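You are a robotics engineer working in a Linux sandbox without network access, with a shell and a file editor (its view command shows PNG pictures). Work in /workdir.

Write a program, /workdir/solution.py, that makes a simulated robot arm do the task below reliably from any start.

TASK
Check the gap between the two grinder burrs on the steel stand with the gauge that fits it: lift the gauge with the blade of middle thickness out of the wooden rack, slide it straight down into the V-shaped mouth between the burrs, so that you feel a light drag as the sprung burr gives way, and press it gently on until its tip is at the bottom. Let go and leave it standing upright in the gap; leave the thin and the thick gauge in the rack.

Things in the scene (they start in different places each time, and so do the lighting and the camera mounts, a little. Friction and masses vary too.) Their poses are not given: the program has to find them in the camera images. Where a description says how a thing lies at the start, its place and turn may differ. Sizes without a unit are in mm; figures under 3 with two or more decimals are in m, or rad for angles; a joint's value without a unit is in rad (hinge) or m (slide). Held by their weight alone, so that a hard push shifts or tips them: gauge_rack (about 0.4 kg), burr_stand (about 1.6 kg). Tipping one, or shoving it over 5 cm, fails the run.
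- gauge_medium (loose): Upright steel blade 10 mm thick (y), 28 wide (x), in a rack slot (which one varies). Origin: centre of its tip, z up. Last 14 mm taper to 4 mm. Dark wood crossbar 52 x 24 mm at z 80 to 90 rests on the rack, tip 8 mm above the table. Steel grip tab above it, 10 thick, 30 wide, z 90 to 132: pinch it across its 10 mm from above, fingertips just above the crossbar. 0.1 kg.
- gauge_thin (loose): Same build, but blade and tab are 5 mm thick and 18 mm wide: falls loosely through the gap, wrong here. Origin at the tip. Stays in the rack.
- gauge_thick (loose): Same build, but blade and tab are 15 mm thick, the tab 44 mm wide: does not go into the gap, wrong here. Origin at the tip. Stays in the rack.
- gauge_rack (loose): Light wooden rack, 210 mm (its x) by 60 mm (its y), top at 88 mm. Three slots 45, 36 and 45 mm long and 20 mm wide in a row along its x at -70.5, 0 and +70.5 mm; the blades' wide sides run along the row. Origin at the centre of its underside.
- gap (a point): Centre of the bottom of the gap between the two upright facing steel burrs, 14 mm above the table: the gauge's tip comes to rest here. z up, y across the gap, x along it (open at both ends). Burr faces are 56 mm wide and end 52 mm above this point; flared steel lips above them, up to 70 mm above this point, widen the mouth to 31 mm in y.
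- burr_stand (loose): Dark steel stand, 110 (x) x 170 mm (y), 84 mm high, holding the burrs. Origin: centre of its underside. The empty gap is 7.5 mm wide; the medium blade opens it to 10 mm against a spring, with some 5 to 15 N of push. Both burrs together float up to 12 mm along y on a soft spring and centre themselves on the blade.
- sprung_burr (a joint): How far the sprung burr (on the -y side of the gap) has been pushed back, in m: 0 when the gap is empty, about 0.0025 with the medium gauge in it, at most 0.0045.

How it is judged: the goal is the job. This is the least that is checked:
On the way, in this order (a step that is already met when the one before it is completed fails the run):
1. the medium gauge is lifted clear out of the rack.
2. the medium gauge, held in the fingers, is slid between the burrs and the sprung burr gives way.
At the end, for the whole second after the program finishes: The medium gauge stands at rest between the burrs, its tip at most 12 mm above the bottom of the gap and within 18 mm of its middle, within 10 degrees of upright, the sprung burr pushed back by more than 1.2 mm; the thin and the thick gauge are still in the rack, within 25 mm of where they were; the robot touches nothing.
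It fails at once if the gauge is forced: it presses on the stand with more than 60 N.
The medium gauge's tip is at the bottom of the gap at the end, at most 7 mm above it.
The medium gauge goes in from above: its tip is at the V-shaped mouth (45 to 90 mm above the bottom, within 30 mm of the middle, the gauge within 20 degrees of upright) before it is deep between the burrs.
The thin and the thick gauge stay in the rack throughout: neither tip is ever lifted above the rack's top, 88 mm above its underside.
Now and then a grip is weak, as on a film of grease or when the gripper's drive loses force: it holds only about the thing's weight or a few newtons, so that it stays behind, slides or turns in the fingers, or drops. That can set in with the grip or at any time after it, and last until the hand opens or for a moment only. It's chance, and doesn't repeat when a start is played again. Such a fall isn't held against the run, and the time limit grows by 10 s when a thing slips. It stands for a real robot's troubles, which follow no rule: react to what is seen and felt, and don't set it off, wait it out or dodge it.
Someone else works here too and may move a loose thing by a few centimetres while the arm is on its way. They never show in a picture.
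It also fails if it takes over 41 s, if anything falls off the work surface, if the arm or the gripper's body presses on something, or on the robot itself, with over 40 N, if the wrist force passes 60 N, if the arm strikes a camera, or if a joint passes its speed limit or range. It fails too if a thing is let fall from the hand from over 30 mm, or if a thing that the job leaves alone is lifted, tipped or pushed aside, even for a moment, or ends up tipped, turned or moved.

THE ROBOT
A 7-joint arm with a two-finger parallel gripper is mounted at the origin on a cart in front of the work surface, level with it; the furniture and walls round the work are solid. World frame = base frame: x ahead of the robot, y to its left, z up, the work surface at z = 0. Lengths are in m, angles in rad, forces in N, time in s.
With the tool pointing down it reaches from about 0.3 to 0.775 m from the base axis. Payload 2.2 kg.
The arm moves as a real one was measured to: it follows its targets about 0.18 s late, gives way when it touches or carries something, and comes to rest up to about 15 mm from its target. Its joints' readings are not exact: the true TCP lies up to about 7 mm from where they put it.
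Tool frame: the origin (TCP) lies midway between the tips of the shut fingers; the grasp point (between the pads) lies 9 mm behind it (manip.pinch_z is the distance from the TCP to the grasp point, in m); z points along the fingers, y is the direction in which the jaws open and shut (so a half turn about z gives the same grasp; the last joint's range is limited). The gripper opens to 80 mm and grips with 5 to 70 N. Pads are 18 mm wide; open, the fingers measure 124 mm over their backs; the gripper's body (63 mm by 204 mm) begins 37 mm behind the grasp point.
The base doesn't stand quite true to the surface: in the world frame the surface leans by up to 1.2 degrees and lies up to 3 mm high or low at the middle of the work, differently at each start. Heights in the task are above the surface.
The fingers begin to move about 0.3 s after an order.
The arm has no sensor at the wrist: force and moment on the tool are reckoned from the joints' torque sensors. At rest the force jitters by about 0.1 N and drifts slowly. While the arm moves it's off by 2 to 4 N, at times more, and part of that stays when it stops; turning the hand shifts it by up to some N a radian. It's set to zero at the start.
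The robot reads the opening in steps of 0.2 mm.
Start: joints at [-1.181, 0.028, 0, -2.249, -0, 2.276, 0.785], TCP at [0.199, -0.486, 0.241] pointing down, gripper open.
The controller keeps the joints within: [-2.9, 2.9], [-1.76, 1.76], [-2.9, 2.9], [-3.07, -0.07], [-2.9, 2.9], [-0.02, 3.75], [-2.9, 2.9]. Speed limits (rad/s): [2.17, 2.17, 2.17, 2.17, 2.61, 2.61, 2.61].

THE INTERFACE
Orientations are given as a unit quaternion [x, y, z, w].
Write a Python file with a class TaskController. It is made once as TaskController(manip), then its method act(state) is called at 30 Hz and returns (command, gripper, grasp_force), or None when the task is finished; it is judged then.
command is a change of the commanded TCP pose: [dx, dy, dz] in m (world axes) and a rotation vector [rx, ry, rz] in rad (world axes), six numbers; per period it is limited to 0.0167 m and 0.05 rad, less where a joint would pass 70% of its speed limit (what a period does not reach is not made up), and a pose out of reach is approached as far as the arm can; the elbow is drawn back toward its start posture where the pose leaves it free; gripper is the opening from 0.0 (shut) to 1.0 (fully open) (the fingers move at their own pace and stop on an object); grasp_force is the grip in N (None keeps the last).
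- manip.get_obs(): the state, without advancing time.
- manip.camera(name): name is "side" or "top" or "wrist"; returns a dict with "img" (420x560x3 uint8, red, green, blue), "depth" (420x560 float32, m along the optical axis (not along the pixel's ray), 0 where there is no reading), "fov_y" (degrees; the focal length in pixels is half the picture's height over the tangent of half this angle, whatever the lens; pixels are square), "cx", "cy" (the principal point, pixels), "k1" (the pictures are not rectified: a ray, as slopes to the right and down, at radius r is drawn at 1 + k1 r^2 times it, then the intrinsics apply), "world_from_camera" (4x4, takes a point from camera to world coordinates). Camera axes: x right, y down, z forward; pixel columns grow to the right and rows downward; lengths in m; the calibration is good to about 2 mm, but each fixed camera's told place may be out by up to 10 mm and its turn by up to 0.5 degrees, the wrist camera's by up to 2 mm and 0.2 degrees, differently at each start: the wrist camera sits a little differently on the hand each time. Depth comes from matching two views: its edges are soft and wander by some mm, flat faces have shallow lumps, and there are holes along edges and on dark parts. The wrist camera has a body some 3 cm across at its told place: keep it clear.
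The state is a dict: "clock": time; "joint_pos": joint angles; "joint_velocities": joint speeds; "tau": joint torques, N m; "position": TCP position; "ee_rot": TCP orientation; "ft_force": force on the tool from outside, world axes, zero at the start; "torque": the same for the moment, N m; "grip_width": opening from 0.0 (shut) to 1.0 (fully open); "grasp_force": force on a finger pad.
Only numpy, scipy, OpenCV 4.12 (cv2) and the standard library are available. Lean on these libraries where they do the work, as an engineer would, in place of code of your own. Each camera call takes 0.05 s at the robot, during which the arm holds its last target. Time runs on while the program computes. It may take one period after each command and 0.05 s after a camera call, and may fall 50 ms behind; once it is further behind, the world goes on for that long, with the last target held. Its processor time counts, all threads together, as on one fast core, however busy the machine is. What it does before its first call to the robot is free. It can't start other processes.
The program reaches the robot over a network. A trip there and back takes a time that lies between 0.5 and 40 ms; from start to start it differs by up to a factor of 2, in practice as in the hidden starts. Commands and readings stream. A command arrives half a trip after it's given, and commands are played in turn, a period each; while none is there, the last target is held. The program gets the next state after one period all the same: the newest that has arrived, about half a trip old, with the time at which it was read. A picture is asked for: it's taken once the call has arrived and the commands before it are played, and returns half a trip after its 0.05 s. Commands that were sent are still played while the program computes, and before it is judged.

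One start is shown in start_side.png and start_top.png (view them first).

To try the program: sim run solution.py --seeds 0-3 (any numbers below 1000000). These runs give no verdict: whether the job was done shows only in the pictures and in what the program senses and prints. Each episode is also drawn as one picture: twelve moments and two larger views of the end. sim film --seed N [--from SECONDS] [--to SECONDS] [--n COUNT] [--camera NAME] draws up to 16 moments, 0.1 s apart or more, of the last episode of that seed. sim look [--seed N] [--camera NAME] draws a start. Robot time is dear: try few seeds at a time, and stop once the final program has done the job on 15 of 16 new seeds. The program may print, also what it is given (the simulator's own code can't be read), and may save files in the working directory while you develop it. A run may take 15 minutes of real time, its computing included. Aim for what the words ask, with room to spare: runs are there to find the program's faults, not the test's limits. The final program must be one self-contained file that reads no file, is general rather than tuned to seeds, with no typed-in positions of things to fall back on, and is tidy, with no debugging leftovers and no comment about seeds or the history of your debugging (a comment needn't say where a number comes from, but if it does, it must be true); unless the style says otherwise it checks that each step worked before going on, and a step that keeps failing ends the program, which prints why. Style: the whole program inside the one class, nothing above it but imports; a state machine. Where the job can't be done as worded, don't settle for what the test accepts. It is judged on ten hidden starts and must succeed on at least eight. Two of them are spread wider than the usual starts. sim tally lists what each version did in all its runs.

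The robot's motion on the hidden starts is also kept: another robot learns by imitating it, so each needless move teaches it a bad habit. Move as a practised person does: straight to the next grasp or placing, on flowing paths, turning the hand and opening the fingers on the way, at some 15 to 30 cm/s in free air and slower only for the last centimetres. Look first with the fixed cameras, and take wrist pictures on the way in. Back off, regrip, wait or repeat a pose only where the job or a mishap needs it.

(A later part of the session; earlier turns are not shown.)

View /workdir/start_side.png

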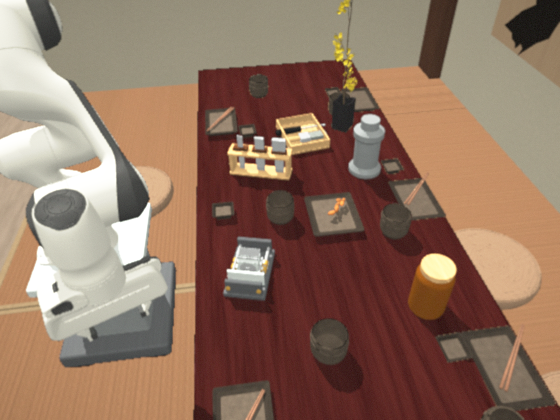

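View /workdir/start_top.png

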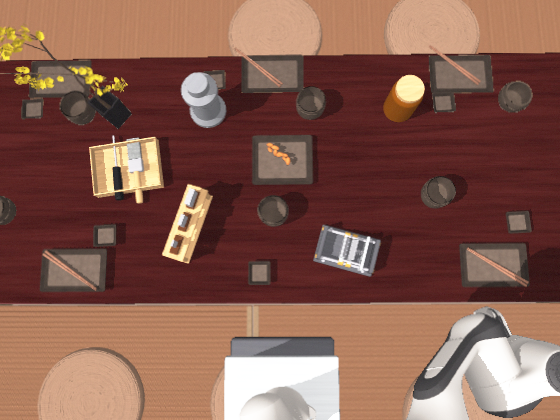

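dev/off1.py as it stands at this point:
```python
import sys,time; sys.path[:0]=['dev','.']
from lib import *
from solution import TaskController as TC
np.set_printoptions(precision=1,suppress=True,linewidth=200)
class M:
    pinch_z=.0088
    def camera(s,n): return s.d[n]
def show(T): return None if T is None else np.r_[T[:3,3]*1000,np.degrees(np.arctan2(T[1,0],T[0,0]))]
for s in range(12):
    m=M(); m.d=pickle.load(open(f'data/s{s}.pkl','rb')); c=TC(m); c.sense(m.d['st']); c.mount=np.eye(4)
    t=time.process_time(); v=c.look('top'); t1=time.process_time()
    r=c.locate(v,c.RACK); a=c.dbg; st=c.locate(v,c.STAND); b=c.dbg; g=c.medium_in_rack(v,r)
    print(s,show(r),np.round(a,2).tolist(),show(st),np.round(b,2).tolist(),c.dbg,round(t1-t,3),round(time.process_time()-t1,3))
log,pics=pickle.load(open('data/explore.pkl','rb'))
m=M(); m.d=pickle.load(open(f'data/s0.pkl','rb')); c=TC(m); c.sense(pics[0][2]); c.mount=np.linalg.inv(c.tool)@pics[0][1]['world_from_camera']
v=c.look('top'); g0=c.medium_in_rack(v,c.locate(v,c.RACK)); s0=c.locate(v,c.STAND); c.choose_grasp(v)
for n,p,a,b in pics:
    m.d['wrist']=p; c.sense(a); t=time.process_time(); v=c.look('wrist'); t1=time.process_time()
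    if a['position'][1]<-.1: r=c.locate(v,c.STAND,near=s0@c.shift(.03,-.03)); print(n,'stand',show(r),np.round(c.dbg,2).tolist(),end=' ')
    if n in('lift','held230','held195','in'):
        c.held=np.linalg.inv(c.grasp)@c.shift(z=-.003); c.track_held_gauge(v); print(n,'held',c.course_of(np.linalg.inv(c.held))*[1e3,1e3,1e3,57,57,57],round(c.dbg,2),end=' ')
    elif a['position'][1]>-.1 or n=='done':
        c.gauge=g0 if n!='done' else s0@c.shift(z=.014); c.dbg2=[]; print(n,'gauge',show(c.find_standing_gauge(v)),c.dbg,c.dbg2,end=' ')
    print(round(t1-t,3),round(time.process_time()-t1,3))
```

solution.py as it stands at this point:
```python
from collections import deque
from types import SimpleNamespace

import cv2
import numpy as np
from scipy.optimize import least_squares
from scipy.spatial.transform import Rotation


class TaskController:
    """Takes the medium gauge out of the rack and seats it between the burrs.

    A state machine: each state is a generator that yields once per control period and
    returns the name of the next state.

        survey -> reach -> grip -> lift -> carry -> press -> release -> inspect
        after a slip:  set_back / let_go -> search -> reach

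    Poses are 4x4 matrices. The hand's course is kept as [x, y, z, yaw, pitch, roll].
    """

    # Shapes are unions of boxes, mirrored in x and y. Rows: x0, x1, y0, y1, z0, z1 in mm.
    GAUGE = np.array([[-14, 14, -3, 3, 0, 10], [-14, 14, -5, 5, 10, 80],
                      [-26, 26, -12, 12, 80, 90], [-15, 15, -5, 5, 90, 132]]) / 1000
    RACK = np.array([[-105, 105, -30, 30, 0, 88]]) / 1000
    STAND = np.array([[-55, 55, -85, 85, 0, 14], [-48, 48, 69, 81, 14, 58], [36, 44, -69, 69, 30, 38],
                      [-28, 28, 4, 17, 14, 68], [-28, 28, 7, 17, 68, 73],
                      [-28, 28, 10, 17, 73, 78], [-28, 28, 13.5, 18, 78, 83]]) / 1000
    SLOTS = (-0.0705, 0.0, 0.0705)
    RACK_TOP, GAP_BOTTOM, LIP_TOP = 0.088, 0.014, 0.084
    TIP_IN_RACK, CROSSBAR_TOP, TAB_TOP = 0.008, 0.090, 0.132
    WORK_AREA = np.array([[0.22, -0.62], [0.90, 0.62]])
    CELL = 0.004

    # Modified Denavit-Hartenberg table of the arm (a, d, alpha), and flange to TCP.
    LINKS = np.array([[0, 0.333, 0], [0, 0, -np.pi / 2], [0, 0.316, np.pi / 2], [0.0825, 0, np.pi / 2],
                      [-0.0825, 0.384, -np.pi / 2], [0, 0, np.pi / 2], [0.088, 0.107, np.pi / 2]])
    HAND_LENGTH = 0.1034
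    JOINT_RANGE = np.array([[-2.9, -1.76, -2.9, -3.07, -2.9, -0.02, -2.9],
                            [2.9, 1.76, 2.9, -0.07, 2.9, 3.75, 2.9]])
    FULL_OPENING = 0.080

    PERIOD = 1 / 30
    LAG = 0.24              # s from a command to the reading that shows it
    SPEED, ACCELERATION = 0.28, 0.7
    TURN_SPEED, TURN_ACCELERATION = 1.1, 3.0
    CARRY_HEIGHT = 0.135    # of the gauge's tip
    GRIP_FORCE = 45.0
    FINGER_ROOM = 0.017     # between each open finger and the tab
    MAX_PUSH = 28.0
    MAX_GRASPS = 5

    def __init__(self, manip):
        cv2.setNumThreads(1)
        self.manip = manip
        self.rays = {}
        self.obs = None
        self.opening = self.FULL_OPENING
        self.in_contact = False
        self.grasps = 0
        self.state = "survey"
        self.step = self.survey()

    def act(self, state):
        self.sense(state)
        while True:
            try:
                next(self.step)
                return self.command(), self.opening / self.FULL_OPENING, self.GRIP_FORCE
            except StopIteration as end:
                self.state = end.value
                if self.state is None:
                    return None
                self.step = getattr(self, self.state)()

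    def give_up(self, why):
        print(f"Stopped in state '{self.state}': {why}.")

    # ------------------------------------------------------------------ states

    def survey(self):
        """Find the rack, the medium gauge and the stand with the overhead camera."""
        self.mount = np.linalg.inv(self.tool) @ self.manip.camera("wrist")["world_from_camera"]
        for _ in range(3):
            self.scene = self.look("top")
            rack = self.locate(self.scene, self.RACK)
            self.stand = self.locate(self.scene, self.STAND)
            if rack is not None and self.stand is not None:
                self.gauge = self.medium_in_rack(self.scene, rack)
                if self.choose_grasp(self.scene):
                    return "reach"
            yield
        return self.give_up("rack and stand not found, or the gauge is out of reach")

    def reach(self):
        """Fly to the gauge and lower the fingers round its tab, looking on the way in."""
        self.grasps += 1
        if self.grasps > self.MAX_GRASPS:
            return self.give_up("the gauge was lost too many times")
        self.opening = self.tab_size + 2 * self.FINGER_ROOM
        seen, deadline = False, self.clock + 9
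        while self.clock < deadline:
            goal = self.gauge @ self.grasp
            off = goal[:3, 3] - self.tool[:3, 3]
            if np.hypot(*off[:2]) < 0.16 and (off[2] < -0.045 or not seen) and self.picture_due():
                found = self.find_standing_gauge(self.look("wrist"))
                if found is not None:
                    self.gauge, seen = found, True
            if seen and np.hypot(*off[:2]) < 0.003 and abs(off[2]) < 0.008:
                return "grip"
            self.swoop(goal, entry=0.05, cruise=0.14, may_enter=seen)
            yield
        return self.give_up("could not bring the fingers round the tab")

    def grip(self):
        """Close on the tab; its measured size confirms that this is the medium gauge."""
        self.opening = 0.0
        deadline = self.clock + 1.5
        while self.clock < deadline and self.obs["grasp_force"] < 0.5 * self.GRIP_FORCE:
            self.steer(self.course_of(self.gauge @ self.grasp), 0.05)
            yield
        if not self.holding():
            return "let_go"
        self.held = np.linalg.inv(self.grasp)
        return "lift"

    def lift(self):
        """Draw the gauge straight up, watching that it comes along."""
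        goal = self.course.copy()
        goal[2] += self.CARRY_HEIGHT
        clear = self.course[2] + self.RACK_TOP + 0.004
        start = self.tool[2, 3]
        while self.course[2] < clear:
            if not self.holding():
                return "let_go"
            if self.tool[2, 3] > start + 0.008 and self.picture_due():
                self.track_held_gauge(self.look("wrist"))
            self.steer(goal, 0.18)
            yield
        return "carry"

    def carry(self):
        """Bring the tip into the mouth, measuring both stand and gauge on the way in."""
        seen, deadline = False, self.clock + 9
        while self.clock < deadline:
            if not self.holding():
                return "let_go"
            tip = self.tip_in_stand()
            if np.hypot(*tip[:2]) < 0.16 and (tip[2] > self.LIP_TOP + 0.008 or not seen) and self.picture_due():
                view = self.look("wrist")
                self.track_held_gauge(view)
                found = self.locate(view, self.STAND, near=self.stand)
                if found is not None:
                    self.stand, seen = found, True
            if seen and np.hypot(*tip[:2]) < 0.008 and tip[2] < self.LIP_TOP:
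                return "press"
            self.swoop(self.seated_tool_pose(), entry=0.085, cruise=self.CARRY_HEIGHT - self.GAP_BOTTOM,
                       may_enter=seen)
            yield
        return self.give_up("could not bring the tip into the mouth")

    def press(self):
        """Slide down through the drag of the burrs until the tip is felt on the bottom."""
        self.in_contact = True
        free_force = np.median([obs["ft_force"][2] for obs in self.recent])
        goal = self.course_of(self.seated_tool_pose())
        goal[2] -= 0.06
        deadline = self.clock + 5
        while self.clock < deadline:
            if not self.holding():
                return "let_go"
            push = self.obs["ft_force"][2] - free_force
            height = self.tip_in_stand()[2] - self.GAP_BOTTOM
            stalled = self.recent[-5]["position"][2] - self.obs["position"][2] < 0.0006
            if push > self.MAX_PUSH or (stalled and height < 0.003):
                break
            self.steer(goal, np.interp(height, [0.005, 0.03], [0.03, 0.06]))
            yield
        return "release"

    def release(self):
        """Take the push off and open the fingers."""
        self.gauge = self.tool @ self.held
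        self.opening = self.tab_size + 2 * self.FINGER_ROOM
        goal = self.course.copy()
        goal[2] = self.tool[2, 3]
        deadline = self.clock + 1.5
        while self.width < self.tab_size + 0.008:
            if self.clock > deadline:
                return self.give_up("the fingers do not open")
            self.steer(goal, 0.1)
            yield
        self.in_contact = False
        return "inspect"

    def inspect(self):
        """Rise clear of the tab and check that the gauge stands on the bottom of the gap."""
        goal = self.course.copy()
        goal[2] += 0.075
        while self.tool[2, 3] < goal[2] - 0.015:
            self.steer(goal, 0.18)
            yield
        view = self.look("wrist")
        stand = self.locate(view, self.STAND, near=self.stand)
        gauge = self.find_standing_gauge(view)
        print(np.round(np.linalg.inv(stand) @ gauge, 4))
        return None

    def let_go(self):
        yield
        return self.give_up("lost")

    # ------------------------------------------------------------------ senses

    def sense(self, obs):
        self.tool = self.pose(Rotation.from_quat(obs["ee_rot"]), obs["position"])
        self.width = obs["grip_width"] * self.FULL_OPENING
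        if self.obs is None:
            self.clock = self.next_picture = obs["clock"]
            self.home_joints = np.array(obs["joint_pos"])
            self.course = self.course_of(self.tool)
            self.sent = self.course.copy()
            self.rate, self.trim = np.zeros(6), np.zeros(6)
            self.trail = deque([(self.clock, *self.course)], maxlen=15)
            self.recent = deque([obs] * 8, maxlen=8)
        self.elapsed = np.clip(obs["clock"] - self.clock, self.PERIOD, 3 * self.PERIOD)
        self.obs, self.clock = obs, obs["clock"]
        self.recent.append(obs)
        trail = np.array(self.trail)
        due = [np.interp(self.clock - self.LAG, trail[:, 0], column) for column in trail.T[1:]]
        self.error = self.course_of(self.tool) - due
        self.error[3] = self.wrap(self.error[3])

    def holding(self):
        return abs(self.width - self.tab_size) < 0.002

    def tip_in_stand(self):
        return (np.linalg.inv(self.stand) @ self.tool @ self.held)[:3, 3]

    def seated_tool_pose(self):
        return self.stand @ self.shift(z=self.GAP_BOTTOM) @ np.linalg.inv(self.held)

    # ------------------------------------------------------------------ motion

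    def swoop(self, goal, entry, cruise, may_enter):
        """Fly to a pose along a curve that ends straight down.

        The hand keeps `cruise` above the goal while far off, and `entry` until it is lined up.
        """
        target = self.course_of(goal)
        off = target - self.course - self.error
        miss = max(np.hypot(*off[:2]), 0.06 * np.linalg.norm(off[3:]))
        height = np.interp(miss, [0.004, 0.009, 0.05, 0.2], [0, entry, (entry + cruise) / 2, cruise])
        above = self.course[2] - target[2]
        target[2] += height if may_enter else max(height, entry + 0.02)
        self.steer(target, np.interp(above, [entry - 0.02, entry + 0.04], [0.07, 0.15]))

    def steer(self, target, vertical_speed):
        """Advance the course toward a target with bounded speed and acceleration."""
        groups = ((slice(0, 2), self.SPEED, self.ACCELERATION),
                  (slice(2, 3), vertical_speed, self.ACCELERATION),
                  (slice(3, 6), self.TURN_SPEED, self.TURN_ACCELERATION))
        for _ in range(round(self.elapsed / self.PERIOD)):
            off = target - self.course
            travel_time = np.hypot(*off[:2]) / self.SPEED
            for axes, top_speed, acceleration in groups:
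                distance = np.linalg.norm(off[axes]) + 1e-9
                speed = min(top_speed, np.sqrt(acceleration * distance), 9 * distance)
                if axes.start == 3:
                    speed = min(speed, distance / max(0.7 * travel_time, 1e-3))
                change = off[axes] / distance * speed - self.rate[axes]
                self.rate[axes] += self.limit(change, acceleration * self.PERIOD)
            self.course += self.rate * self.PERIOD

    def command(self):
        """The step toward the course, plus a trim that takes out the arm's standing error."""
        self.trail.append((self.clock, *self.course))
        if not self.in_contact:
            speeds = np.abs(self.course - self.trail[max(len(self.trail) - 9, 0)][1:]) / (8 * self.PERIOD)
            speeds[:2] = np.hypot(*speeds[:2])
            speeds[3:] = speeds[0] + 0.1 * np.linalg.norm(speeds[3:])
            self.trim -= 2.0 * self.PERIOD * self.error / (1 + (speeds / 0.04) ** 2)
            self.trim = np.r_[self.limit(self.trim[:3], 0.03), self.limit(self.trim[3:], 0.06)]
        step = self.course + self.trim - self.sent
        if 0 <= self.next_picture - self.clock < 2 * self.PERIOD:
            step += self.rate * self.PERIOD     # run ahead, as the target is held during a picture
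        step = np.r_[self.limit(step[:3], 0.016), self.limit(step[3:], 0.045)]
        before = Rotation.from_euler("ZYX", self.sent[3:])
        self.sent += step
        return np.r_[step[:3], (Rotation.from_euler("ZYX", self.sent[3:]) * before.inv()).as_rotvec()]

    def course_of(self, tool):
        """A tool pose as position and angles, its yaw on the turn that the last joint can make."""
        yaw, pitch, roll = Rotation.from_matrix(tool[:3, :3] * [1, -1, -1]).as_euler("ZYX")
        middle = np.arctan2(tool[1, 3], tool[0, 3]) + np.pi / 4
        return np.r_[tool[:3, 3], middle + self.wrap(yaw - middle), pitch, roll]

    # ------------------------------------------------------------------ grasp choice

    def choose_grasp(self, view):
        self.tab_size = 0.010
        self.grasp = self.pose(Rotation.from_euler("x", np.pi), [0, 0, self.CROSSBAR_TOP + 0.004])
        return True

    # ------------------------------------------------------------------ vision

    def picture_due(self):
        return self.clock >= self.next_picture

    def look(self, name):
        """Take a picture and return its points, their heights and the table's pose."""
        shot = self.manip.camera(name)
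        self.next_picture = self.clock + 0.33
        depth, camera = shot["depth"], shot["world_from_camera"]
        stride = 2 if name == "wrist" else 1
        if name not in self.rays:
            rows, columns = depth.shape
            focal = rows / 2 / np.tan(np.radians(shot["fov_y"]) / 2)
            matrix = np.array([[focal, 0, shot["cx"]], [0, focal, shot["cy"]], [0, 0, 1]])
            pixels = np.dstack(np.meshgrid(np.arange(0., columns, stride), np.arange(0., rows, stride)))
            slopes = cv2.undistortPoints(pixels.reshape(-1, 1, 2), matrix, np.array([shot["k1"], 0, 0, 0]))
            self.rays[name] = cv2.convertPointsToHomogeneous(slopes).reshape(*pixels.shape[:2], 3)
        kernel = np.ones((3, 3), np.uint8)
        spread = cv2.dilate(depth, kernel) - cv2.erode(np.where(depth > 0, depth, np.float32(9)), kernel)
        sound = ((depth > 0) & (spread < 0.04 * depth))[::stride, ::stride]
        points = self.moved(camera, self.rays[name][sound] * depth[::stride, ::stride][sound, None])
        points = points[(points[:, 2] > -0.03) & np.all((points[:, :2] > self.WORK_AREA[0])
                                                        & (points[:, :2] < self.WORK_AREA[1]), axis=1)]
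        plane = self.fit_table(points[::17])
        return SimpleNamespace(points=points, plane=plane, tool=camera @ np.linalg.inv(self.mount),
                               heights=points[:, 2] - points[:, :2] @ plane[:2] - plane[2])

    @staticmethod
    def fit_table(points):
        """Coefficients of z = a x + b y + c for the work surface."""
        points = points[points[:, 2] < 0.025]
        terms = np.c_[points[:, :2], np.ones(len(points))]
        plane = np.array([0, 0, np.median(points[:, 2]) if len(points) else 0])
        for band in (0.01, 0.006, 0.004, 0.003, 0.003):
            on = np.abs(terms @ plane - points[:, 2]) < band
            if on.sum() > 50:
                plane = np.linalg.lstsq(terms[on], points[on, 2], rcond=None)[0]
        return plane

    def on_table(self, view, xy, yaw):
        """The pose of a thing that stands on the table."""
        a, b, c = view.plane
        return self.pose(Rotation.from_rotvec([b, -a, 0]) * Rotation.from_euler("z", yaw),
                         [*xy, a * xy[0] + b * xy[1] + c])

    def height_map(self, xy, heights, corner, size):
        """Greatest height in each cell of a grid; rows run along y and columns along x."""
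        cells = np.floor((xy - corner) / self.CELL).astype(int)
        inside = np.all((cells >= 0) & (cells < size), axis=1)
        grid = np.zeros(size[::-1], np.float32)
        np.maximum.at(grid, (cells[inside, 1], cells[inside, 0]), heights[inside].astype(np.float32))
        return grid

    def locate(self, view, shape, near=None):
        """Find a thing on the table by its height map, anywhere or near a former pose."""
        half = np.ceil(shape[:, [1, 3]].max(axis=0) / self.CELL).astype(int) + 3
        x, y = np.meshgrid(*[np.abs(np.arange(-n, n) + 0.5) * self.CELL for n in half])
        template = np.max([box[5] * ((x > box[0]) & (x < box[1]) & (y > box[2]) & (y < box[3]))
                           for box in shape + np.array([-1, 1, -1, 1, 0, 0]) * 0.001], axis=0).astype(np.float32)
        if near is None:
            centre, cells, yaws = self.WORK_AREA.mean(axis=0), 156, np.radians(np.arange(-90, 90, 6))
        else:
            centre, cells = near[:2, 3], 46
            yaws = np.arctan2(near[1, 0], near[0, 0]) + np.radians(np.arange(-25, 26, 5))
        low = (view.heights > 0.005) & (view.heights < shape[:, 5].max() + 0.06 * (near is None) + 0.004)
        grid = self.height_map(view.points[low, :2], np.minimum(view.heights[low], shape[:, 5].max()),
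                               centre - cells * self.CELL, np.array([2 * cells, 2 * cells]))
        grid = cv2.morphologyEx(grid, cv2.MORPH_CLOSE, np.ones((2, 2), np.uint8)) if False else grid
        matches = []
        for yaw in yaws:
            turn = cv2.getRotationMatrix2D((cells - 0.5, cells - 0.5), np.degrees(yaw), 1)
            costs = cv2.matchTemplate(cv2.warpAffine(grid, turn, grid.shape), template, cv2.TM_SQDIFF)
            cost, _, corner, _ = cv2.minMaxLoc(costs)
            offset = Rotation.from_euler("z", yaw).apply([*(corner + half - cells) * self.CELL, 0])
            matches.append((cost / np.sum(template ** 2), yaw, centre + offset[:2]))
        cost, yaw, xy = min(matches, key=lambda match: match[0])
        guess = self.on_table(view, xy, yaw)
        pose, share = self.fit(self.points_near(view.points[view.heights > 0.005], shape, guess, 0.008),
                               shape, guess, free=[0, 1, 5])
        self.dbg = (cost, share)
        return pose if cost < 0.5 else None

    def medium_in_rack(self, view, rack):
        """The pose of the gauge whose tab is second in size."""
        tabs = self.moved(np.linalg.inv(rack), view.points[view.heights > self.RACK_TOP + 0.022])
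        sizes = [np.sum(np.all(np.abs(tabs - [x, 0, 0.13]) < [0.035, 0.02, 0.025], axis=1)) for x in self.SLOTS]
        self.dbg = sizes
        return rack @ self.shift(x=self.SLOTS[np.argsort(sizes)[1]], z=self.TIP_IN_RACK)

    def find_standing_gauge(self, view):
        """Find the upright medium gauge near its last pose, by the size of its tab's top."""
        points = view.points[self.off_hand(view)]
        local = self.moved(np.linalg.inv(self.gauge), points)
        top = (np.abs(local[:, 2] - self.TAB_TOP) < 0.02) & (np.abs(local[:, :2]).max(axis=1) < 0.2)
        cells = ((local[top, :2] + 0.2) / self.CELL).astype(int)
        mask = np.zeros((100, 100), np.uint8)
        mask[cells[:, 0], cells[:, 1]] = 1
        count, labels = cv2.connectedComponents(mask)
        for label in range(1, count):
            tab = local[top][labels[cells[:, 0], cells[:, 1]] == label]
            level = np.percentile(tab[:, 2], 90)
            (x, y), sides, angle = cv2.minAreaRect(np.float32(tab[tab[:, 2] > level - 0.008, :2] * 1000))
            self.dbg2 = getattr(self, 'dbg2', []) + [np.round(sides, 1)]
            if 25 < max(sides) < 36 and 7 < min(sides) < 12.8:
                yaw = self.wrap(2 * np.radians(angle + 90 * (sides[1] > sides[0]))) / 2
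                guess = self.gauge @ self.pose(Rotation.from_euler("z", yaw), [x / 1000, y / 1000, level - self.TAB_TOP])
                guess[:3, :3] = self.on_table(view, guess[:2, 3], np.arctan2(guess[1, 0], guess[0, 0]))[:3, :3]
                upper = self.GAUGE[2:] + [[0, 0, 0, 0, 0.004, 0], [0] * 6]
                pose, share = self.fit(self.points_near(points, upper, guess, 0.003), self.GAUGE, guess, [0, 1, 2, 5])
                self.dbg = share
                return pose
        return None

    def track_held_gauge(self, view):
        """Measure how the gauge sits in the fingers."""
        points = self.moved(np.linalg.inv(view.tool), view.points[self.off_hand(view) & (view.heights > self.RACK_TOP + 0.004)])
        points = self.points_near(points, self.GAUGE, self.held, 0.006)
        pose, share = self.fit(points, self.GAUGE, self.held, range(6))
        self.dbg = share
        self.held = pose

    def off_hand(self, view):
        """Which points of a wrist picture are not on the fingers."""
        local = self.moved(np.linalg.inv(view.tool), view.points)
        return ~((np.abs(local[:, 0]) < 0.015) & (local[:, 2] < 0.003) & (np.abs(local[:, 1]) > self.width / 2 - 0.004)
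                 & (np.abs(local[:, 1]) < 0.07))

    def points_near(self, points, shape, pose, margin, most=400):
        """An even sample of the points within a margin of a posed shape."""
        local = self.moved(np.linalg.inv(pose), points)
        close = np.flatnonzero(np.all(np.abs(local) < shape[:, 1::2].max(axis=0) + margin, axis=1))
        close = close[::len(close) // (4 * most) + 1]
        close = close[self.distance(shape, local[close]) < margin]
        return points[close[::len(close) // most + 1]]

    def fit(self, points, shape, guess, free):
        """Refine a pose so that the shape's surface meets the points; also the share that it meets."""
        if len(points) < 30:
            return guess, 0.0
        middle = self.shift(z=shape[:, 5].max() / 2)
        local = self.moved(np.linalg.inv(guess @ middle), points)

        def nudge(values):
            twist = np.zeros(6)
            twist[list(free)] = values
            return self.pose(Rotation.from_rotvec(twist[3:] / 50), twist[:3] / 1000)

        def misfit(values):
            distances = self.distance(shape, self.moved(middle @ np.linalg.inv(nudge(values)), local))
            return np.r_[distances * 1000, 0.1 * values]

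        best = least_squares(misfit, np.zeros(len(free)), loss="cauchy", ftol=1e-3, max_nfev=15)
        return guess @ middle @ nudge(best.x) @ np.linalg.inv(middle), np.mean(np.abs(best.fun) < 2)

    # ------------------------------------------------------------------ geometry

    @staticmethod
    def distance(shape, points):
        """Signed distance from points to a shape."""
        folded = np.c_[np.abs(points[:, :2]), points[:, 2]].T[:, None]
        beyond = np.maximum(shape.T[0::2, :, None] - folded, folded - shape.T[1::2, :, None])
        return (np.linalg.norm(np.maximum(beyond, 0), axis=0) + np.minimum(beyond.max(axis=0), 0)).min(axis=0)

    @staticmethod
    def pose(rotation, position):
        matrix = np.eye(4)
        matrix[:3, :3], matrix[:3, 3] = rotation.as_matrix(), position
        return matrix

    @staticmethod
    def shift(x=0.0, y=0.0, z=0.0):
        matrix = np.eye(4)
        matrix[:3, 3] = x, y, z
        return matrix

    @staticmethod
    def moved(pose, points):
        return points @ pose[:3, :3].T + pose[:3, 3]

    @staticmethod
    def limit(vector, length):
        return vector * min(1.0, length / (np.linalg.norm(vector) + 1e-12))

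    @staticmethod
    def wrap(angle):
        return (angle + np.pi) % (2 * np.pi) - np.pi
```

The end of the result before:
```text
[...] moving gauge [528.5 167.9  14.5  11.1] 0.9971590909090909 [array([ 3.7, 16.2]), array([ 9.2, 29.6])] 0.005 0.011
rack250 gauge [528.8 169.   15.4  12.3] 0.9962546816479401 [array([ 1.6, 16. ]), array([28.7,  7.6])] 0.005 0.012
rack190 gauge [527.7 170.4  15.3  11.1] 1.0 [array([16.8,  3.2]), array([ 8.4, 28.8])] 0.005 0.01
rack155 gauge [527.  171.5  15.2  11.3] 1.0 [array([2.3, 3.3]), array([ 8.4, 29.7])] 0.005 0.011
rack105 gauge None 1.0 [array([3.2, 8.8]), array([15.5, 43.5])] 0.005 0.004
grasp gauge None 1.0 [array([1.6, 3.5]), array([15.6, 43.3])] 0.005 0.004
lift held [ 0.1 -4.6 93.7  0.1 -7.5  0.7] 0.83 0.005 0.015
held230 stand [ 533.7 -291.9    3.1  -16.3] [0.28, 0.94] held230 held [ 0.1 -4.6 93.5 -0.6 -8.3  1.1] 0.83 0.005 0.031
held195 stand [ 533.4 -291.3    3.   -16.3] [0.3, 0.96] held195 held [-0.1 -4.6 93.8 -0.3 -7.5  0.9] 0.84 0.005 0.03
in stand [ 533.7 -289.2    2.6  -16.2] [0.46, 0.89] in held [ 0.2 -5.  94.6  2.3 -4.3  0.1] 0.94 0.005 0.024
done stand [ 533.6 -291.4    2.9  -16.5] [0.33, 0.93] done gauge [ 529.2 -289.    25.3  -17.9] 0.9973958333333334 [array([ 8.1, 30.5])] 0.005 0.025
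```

```bash
cd /workdir; cat >> dev/lib.py <<'E'
def views(Q,lims,S=4,extra=None):
    out=[]
    for a,b,c in ((0,2,1),(1,2,0),(0,1,2)):
        W=int((lims[a][1]-lims[a][0])*S);H=int((lims[b][1]-lims[b][0])*S)
        im=np.zeros((H,W,3),np.uint8)
        px=lambda u,v:(int((u-lims[a][0])*S),int((lims[b][1]-v)*S))
        for t in range(-300,300,10):
            cv2.line(im,px(t,-999),px(t,999),(40,40,40) if t%50 else (90,90,90)); cv2.line(im,px(-999,t),px(999,t),(40,40,40) if t%50 else (90,90,90))
        if extra is not None:
            for bx in extra*1000: cv2.rectangle(im,px(bx[2*a],bx[2*b]),px(bx[2*a+1],bx[2*b+1]),(255,255,255))
        k=np.all([(Q[:,i]>lims[i][0])&(Q[:,i]<lims[i][1]) for i in range(3)],0); q=Q[k]; q=q[np.argsort(q[:,c])]
        if len(q):
            col=cmap(q[:,c][None],*lims[c])[0]
            for p,cc in zip(q,col): cv2.circle(im,px(p[a],p[b]),1,cc.tolist(),-1)
        out.append(im)
    H=max(i.shape[0] for i in out)
    return np.hstack([np.pad(i,((0,H-i.shape[0]),(0,8),(0,0))) for i in out])
E
cat > dev/off2.py <<'E'
exec(open('dev/off1.py').read().split('for s in')[0])
log,pics=pickle.load(open('data/explore.pkl','rb'))
m=M(); m.d={}; c=TC(m); c.sense(pics[0][2]); c.mount=np.linalg.inv(c.tool)@pics[0][1]['world_from_camera']; c.choose_grasp(None)
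o=[]
for i in (11,14):
    m.d['wrist']=pics[i][1]; c.sense(pics[i][2]); v=c.look('wrist')
    Q=c.moved(c.grasp@np.linalg.inv(v.tool),v.points)*1000
    o.append(views(Q,[(-50,50),(-45,45),(-15,150)],4,c.GAUGE))
cv2.imwrite('pics/a.png',np.vstack(o))
E
python3 dev/off2.py
```

View /workdir/pics/a.png

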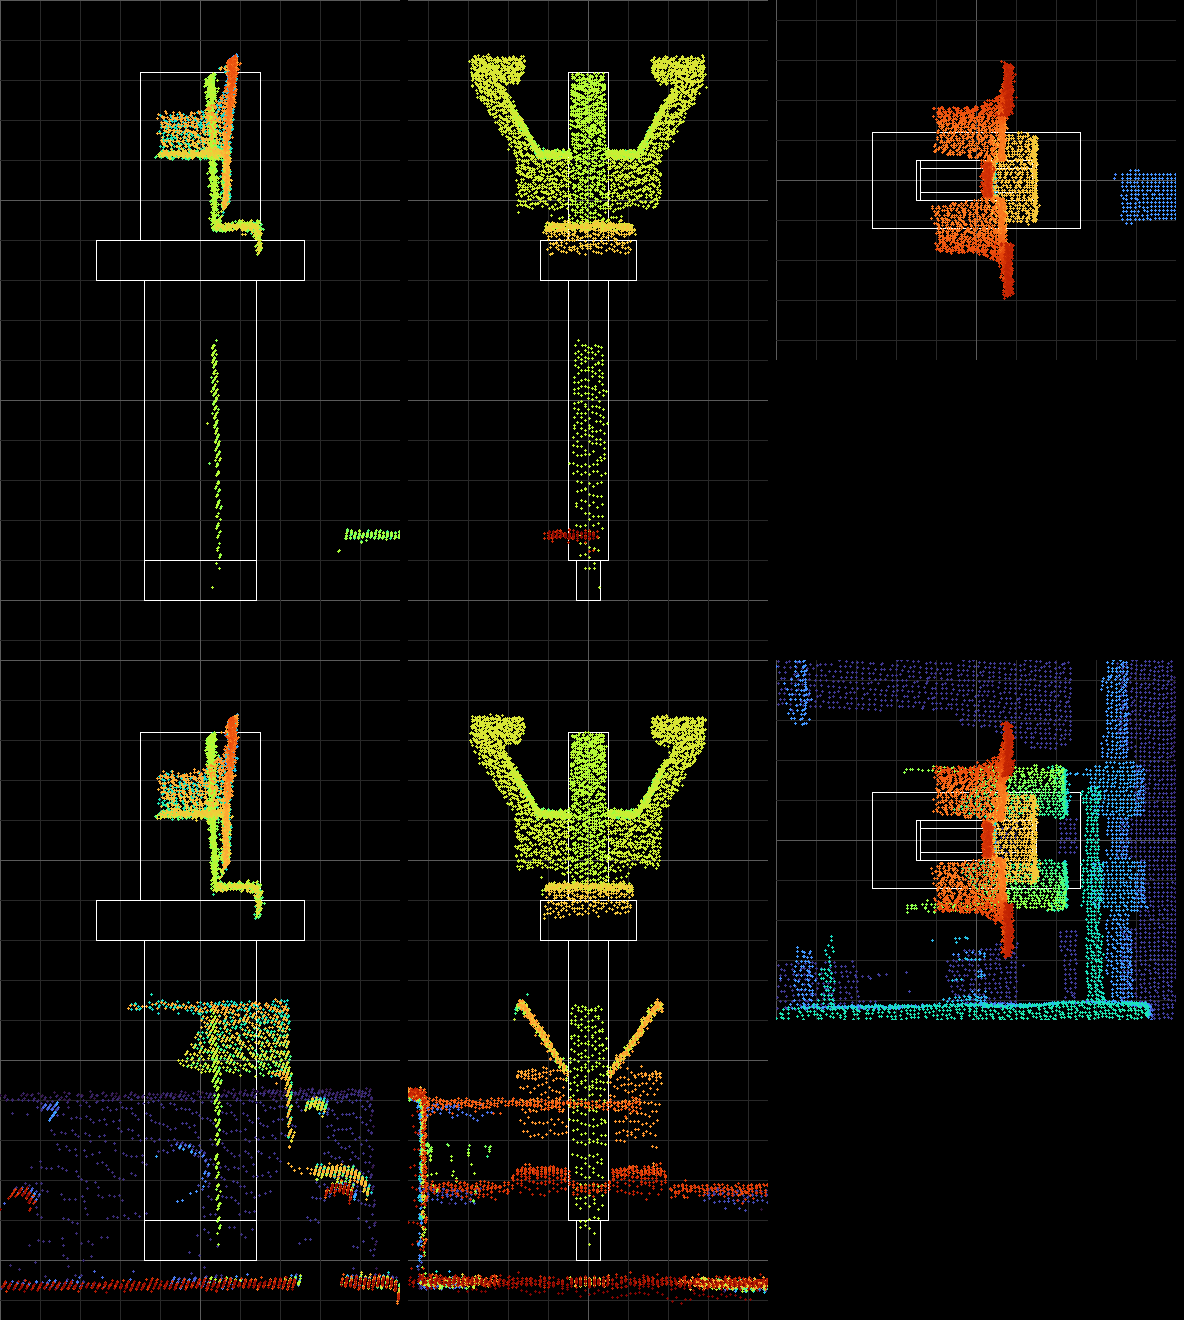

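```bash
cd /workdir; python3 - <<'E'
s=open('solution.py').read()
a=s.index('    def track_held_gauge'); b=s.index('    def off_hand')
s=s[:a]+'''    def track_held_gauge(self, view):
        """Measure how the gauge sits in the fingers: it can slide and turn in the plane of the pads."""
        across = np.argmax(np.abs(self.held[1, :2]))        # the gauge's axis that is pinched
        along = 1 - across
        profile = self.GAUGE.copy()
        profile[:, 2 * across:2 * across + 2] = -1, 1
        points = view.points[view.heights > self.RACK_TOP + 0.004]
        points = self.off_fingers(self.moved(np.linalg.inv(view.tool), points))
        local = self.moved(np.linalg.inv(self.held), points)
        near = ((np.abs(local[:, across]) < self.tab_size / 2) & (np.abs(local[:, along]) < 0.04)
                & (np.abs(local[:, 2] - 0.05) < 0.085))
        points = points[near][::near.sum() // 250 + 1]
        free = [along, 2, 3 + across]
        pose, share = self.fit(points, profile, self.held, free)
        if share < 0.9 and len(points) > 30:
            pinch = self.shift(z=self.manip.pinch_z * -1)
            guesses = [pinch @ self.pose(Rotation.from_euler("y", turn), [side, 0, 0]) @ np.linalg.inv(pinch)
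                       @ self.held @ self.shift(z=-slide)
                       for turn in np.radians([-20, -10, 0, 10, 20]) for side in (-0.007, 0, 0.007)
                       for slide in np.arange(-0.008, 0.036, 0.004)]
            best = min(guesses, key=lambda guess: np.minimum(
                np.abs(self.distance(profile, self.moved(np.linalg.inv(guess), points[::3]))), 0.005).sum())
            pose, share = max((pose, share), self.fit(points, profile, best, free), key=lambda fit: fit[1])
        self.dbg = share
        if share > 0.7:
            self.held = pose

'''+s[b:]
a=s.index('    def off_hand'); b=s.index('    def points_near')
s=s[:a]+'''    def off_fingers(self, points):
        """Those of the points, given in the tool frame, that are not on the fingers."""
        x, y, z = np.abs(points[:, 0]), np.abs(points[:, 1]), points[:, 2]
        return points[(x > 0.016) | (z > 0.003) | (y > 0.07) | (y < min(self.width / 2 - 0.002, 0.013))]

'''+s[b:]
s=s.replace("points = view.points[self.off_hand(view)]","points = self.moved(view.tool, self.off_fingers(self.moved(np.linalg.inv(view.tool), view.points)))")
s=s.replace("7 < min(sides) < 12.8","6.3 < min(sides) < 12.5")
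s=s.replace("        grid = cv2.morphologyEx(grid, cv2.MORPH_CLOSE, np.ones((2, 2), np.uint8)) if False else grid\n","")
open('solution.py','w').write(s)
E
OMP_NUM_THREADS=1 python3 dev/off1.py | tail -5
cat > dev/mk.py <<'E'
# builds dev/run.py: the solution plus a recording (and optionally fault-injecting) subclass
import sys
src=open('/workdir/solution.py').read().replace('class TaskController:','class Base:')
open('/workdir/dev/run.py','w').write(src+'\nINJECT=%r\n'%(sys.argv[1:],)+open('/workdir/dev/rec.py').read())
E
cat > dev/rec.py <<'E'
import pickle, time, os
np.set_printoptions(precision=1,suppress=True,linewidth=200)
def show(T):
    return None if T is None else np.r_[T[:3,3]*1000,Rotation.from_matrix(T[:3,:3]).as_euler('ZYX',degrees=True)]
class Tap:
    def __init__(s,m,o): s.m=m; s.o=o; s.pinch_z=m.pinch_z
    def camera(s,n):
        c=s.m.camera(n); pickle.dump(('pic',n,c,s.o.obs,s.o.state),s.o.f,protocol=5); return c
    def get_obs(s): return s.m.get_obs()
class TaskController(Base):
    def __init__(s,m):
        s.name='/workdir/data/run_%d_%d.pkl'%(time.time_ns()//10**6,os.getpid()); s.f=open(s.name,'wb'); print(s.name)
        super().__init__(Tap(m,s)); s.last=None; s.inj=None; s.peak=0; s.dbg=None
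    def act(s,st):
        out=super().act(st)
        if s.state!=s.last:
            print('%.2f %s  tcp %s w %.1f F %.1f'%(st['clock'],s.state,np.round(st['position']*1000),s.width*1000,st['grasp_force'])); s.last=s.state; s.t0=st['clock']
        if out is not None and INJECT and s.inj is None and s.state==INJECT[0] and st['clock']-s.t0>float(INJECT[1]):
            s.inj=st['clock']; print('   INJECT')
        if out is not None and s.inj is not None and st['clock']-s.inj<float(INJECT[2]):
            out=(out[0],float(INJECT[3])/80,out[2])
        pickle.dump(('tick',st,s.state,s.course.copy(),s.trim.copy(),s.sent.copy(),s.opening),s.f); s.f.flush()
        return out
    def track_held_gauge(s,v):
        r=super().track_held_gauge(v); print('     %.2f held'%s.clock,show(np.linalg.inv(s.held)),r); return r
    def locate(s,v,shape,near=None):
        r=super().locate(v,shape,near); print('     %.2f locate'%s.clock,show(r)); return r
    def find_standing_gauge(s,v):
        r=super().find_standing_gauge(v); print('     %.2f standing'%s.clock,show(r)); return r
E
python3 dev/mk.py; time sim run dev/run.py --seeds 0-3
```

```text
lift held [11.4 -0.  91.   0.   1.5 -0. ] 0.97 0.005 0.008
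held230 stand [ 533.7 -291.9    3.1  -16.3] [0.28, 0.94] held230 held [11.4 -0.  91.1  0.   1.5 -0. ] 1.0 0.005 0.02
held195 stand [ 533.4 -291.3    3.   -16.3] [0.3, 0.96] held195 held [11.3 -0.  90.8  0.   1.7 -0. ] 1.0 0.005 0.019
in stand [ 533.7 -289.2    2.6  -16.2] [0.46, 0.89] in held [11.5 -0.  90.8  0.   1.4 -0. ] 1.0 0.005 0.021
done stand [ 533.6 -291.4    2.9  -16.5] [0.33, 0.93] done gauge [ 529.2 -289.    25.3  -17.9] 0.9973958333333334 [array([ 8.1, 30.5])] 0.005 0.023
seed 0: ran (12.57 s, 0.15 s of it while the program computed)
  peaks (forces smoothed over 0.04 s; joint_speed as a share of its limit): {'wrist_N': 9.63, 'joint_speed': 0.29}
  printed:
    /workdir/data/run_1799217526436_1411.pkl
         0.00 locate [528.  176.2   5.2  11.   -0.1   0.6]
         0.00 locate [ 537.1 -282.     0.   -18.9    0.3    0.6]
    0.00 reach  tcp [ 200. -486.  242.] w 80.0 F 0.0
         2.67 standing [526.7 167.7  14.6  10.9  -0.7  -0.2]
         3.01 standing [527.2 169.1  15.2  11.6  -0.9  -0. ]
         3.34 standing [527.6 169.5  15.3  10.1  -1.    0.1]
         3.67 standing [527.  171.1  15.   12.6  -1.    0.1]
    4.41 grip  tcp [524. 171. 116.] w 43.9 F 0.0
    5.14 lift  tcp [527. 170. 109.] w 9.7 F 44.9
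         5.58 held [  2.2   0.   93.7   0.   -0.1 180. ] None
    5.77 carry  tcp [531. 171. 151.] w 9.7 F 44.9
         7.20 held [  2.2  -0.   93.5   0.   -0.3 180. ] None
         7.20 locate [ 536.7 -290.1    5.   -16.9   -0.6   -0. ]
         7.53 held [  2.3  -0.   93.6   0.   -0.3 180. ] None
         7.53 locate [ 534.9 -290.7    4.1  -16.7   -0.5   -0.2]
         7.87 held [  2.2   0.   93.7   0.   -0.2 180. ] None
         7.87 locate [ 534.1 -291.4    3.2  -16.5   -0.4   -0.3]
         8.20 held [  2.3   0.   93.5   0.   -0.3 180. ] None
         8.20 locate [ 533.  -291.     3.   -16.6   -0.4   -0.3]
         8.53 held [  2.3   0.   93.7   0.   -0.3 180. ] None
         8.53 locate [ 533.6 -291.1    2.9  -16.6   -0.4   -0.3]
    8.66 press  tcp [ 534. -289.  179.] w 9.7 F 44.9
    9.99 release  tcp [ 539. -292.  110.] w 9.7 F 45.0
    10.46 inspect  tcp [ 539. -291.  110.] w 20.4 F 0.0
         11.19 locate [ 533.4 -290.5    2.6  -16.6   -0.4   -0.3]
         11.19 standing [ 537.1 -292.2   16.5  -16.4   -0.4   -0.3]
    [[ 1. -0.  0.  0.]
     [ 0.  1. -0. -0.]
     [ 0.  0.  1.  0.]
     [ 0.  0.  0.  1.]]
    11.19 None  tcp [ 540. -291.  174.] w 43.9 F 0.0
seed 1: ran (12.37 s, 0.16 s of it while the program computed)
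  peaks (forces smoothed over 0.04 s; joint_speed as a share of its limit): {'wrist_N': 9.96, 'joint_speed': 0.4}
  printed:
    /workdir/data/run_1799217526410_1414.pkl
         0.00 locate [568.6 237.5  -2.8 -13.9   1.    0.1]
         0.00 locate [426.9 -27.1  -1.9  15.5   0.9   0.6]
    0.00 reach  tcp [ 200. -486.  242.] w 80.0 F 0.0
         3.02 standing None
         3.36 standing [643.2 204.1   8.4 -13.2  -0.3  -0.6]
         3.70 standing [643.1 203.5   8.6 -15.   -0.3  -0.5]
         4.03 standing [642.9 204.9   8.4 -12.1  -0.3  -0.5]
    4.78 grip  tcp [642. 206. 109.] w 43.9 F 0.0
    5.51 lift  tcp [645. 206. 102.] w 9.7 F 45.0
         5.91 held [  3.3   0.   92.9   0.   -0.5 180. ] None
    6.14 carry  tcp [649. 207. 148.] w 9.7 F 45.0
         7.14 held [  3.3  -0.   92.9   0.   -0.2 180. ] None
         7.14 locate [439.9 -48.1   3.1  15.1   0.2  -0.8]
         7.48 held [  3.3   0.   92.8   0.   -0.2 180. ] None
         7.48 locate [438.6 -48.2   3.1  15.2   0.3  -0.8]
         7.82 held [  3.2   0.   93.1   0.   -0.2 180. ] None
         7.82 locate [438.1 -47.9   2.9  15.7   0.5  -0.7]
         8.16 held [  3.2   0.   93.    0.   -0.3 180. ] None
         8.16 locate [440.5 -46.8   2.9  15.5   0.5  -0.7]
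    8.49 press  tcp [442. -40. 179.] w 9.7 F 45.0
    9.79 release  tcp [444. -44. 110.] w 9.7 F 45.0
    10.26 inspect  tcp [444. -44. 110.] w 20.4 F 0.0
         10.99 locate [437.1 -46.7   2.8  15.5   0.4  -0.7]
         10.99 standing [441.2 -46.4  17.2  14.5   0.4  -0.7]
    [[ 1.  0. -0.  0.]
     [-0.  1. -0. -0.]
     [-0.  0.  1.  0.]
     [ 0.  0.  0.  1.]]
    10.99 None  tcp [444. -44. 172.] w 43.9 F 0.0
seed 2: ran (13.9 s, 0.15 s of it while the program computed)
  peaks (forces smoothed over 0.04 s; joint_speed as a share of its limit): {'wrist_N': 9.57, 'joint_speed': 0.32}; upsets: ['burr_stand was moved 19 mm at 8.9 s']
  printed:
    /workdir/data/run_1799217526361_1415.pkl
         0.00 locate [648.9 242.5  10.5 -11.1  -0.1   1. ]
         0.00 locate [ 407.2 -326.    -0.1  -14.8   -0.     1. ]
    0.00 reach  tcp [ 200. -486.  242.] w 80.0 F 0.0
         3.06 standing [579.  243.   12.5 -11.1  -1.2   0.3]
         3.40 standing [579.1 244.4  12.8 -10.8  -1.3   0.5]
         3.74 standing [578.8 245.9  13.  -10.7  -1.3   0.6]
         4.09 standing [577.9 245.   12.9  -9.7  -1.3   0.6]
    4.78 grip  tcp [575. 244. 114.] w 43.9 F 0.0
    5.51 lift  tcp [578. 244. 106.] w 9.7 F 44.9
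         5.91 held [  3.2   0.   92.7   0.   -0.7 180. ] None
    6.15 carry  tcp [582. 247. 151.] w 9.7 F 44.9
         8.12 held [  3.2   0.   92.4   0.   -0.8 180. ] None
         8.12 locate [ 400.2 -336.5   -1.2  -14.1   -0.7   -0.2]
         8.46 held [  3.3   0.   92.6   0.   -0.9 180. ] None
         8.46 locate [ 399.  -337.    -2.3  -14.    -0.6   -0.3]
         8.80 held [  3.2   0.   92.5   0.   -0.9 180. ] None
         8.80 locate [ 398.2 -337.1   -3.3  -13.9   -0.5   -0.3]
         9.15 held [  3.2   0.   92.6   0.   -0.8 180. ] None
         9.15 locate [ 416.2 -346.2   -3.4  -13.9   -0.4   -0.3]
         9.49 held [  3.2  -0.   92.5   0.   -0.9 180. ] None
         9.49 locate [ 414.1 -345.9   -3.5  -14.2   -0.4   -0.3]
         9.83 held [  3.2   0.   92.6   0.   -0.8 180. ] None
         9.83 locate [ 417.3 -346.3   -3.6  -14.    -0.4   -0.3]
    9.94 press  tcp [ 415. -342.  171.] w 9.7 F 44.9
    11.31 release  tcp [ 420. -346.  102.] w 9.7 F 44.9
    11.78 inspect  tcp [ 421. -346.  102.] w 19.6 F 0.0
         12.51 locate [ 414.5 -345.2   -3.9  -14.    -0.4   -0.3]
         12.51 standing [ 417.3 -346.7    9.9  -15.5   -0.4   -0.3]
    [[ 1.  0.  0.  0.]
     [-0.  1.  0. -0.]
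     [-0.  0.  1.  0.]
     [ 0.  0.  0.  1.]]
    12.51 None  tcp [ 425. -349.  163.] w 43.9 F 0.0
seed 3: ran (12.51 s, 0.15 s of it while the program computed)
  peaks (forces smoothed over 0.04 s; joint_speed as a share of its limit): {'wrist_N': 8.88, 'joint_speed': 0.28}; upsets: ['burr_stand was moved 25 mm at 1.5 s']
  printed:
    /workdir/data/run_1799217526424_1416.pkl
         0.00 locate [456.3 163.6  -3.8   5.   -0.9  -0.1]
         0.00 locate [ 498.1 -256.    -3.     3.8   -0.9   -0.1]
    0.00 reach  tcp [ 200. -486.  242.] w 80.0 F 0.0
         2.68 standing None
         3.03 standing [528.9 169.5   8.5   4.1  -2.   -0.3]
         3.38 standing [529.4 169.8   8.5   3.3  -2.1  -0.2]
         3.73 standing [529.  170.3   8.5   4.1  -2.2  -0.1]
    4.43 grip  tcp [524. 170. 110.] w 43.9 F 0.0
    5.17 lift  tcp [528. 170. 102.] w 9.7 F 44.9
         5.60 held [  3.1  -0.   93.1   0.   -0.5 180. ] None
    5.82 carry  tcp [532. 172. 147.] w 9.7 F 44.9
         7.15 held [  2.9   0.   93.1   0.   -0.4 180. ] None
         7.15 locate [ 489.5 -234.1   -0.9    3.    -1.7   -0.6]
         7.49 held [  2.9  -0.   93.    0.   -0.4 180. ] None
         7.49 locate [ 488.5 -234.5   -1.8    2.7   -1.6   -0.7]
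         7.84 held [  2.9   0.   93.2   0.   -0.2 180. ] None
         7.84 locate [ 487.5 -234.4   -2.3    3.    -1.5   -0.7]
         8.18 held [  3.    0.   93.2   0.   -0.3 180. ] None
         8.18 locate [ 487.1 -234.2   -2.4    2.7   -1.5   -0.7]
    8.59 press  tcp [ 486. -231.  174.] w 9.7 F 44.9
    9.93 release  tcp [ 490. -234.  105.] w 9.7 F 45.0
    10.39 inspect  tcp [ 490. -233.  105.] w 19.6 F 0.0
         11.12 locate [ 487.1 -233.7   -2.7    3.    -1.5   -0.7]
         11.12 standing [ 489.7 -236.2   11.6    3.1   -1.5   -0.7]
    [[ 1. -0.  0.  0.]
     [ 0.  1.  0. -0.]
     [ 0. -0.  1.  0.]
     [ 0.  0.  0.  1.]]
    11.12 None  tcp [ 493. -233.  166.] w 43.9 F 0.0
seed 0 drawn, picture: /workdir/pics/film_18_0.png
seed 1 drawn, picture: /workdir/pics/film_18_1.png
seed 2 drawn, picture: /workdir/pics/film_18_2.png
seed 3 drawn, picture: /workdir/pics/film_18_3.png
4 run

real	0m28.023s
user	0m0.015s
sys	0m0.011s
```

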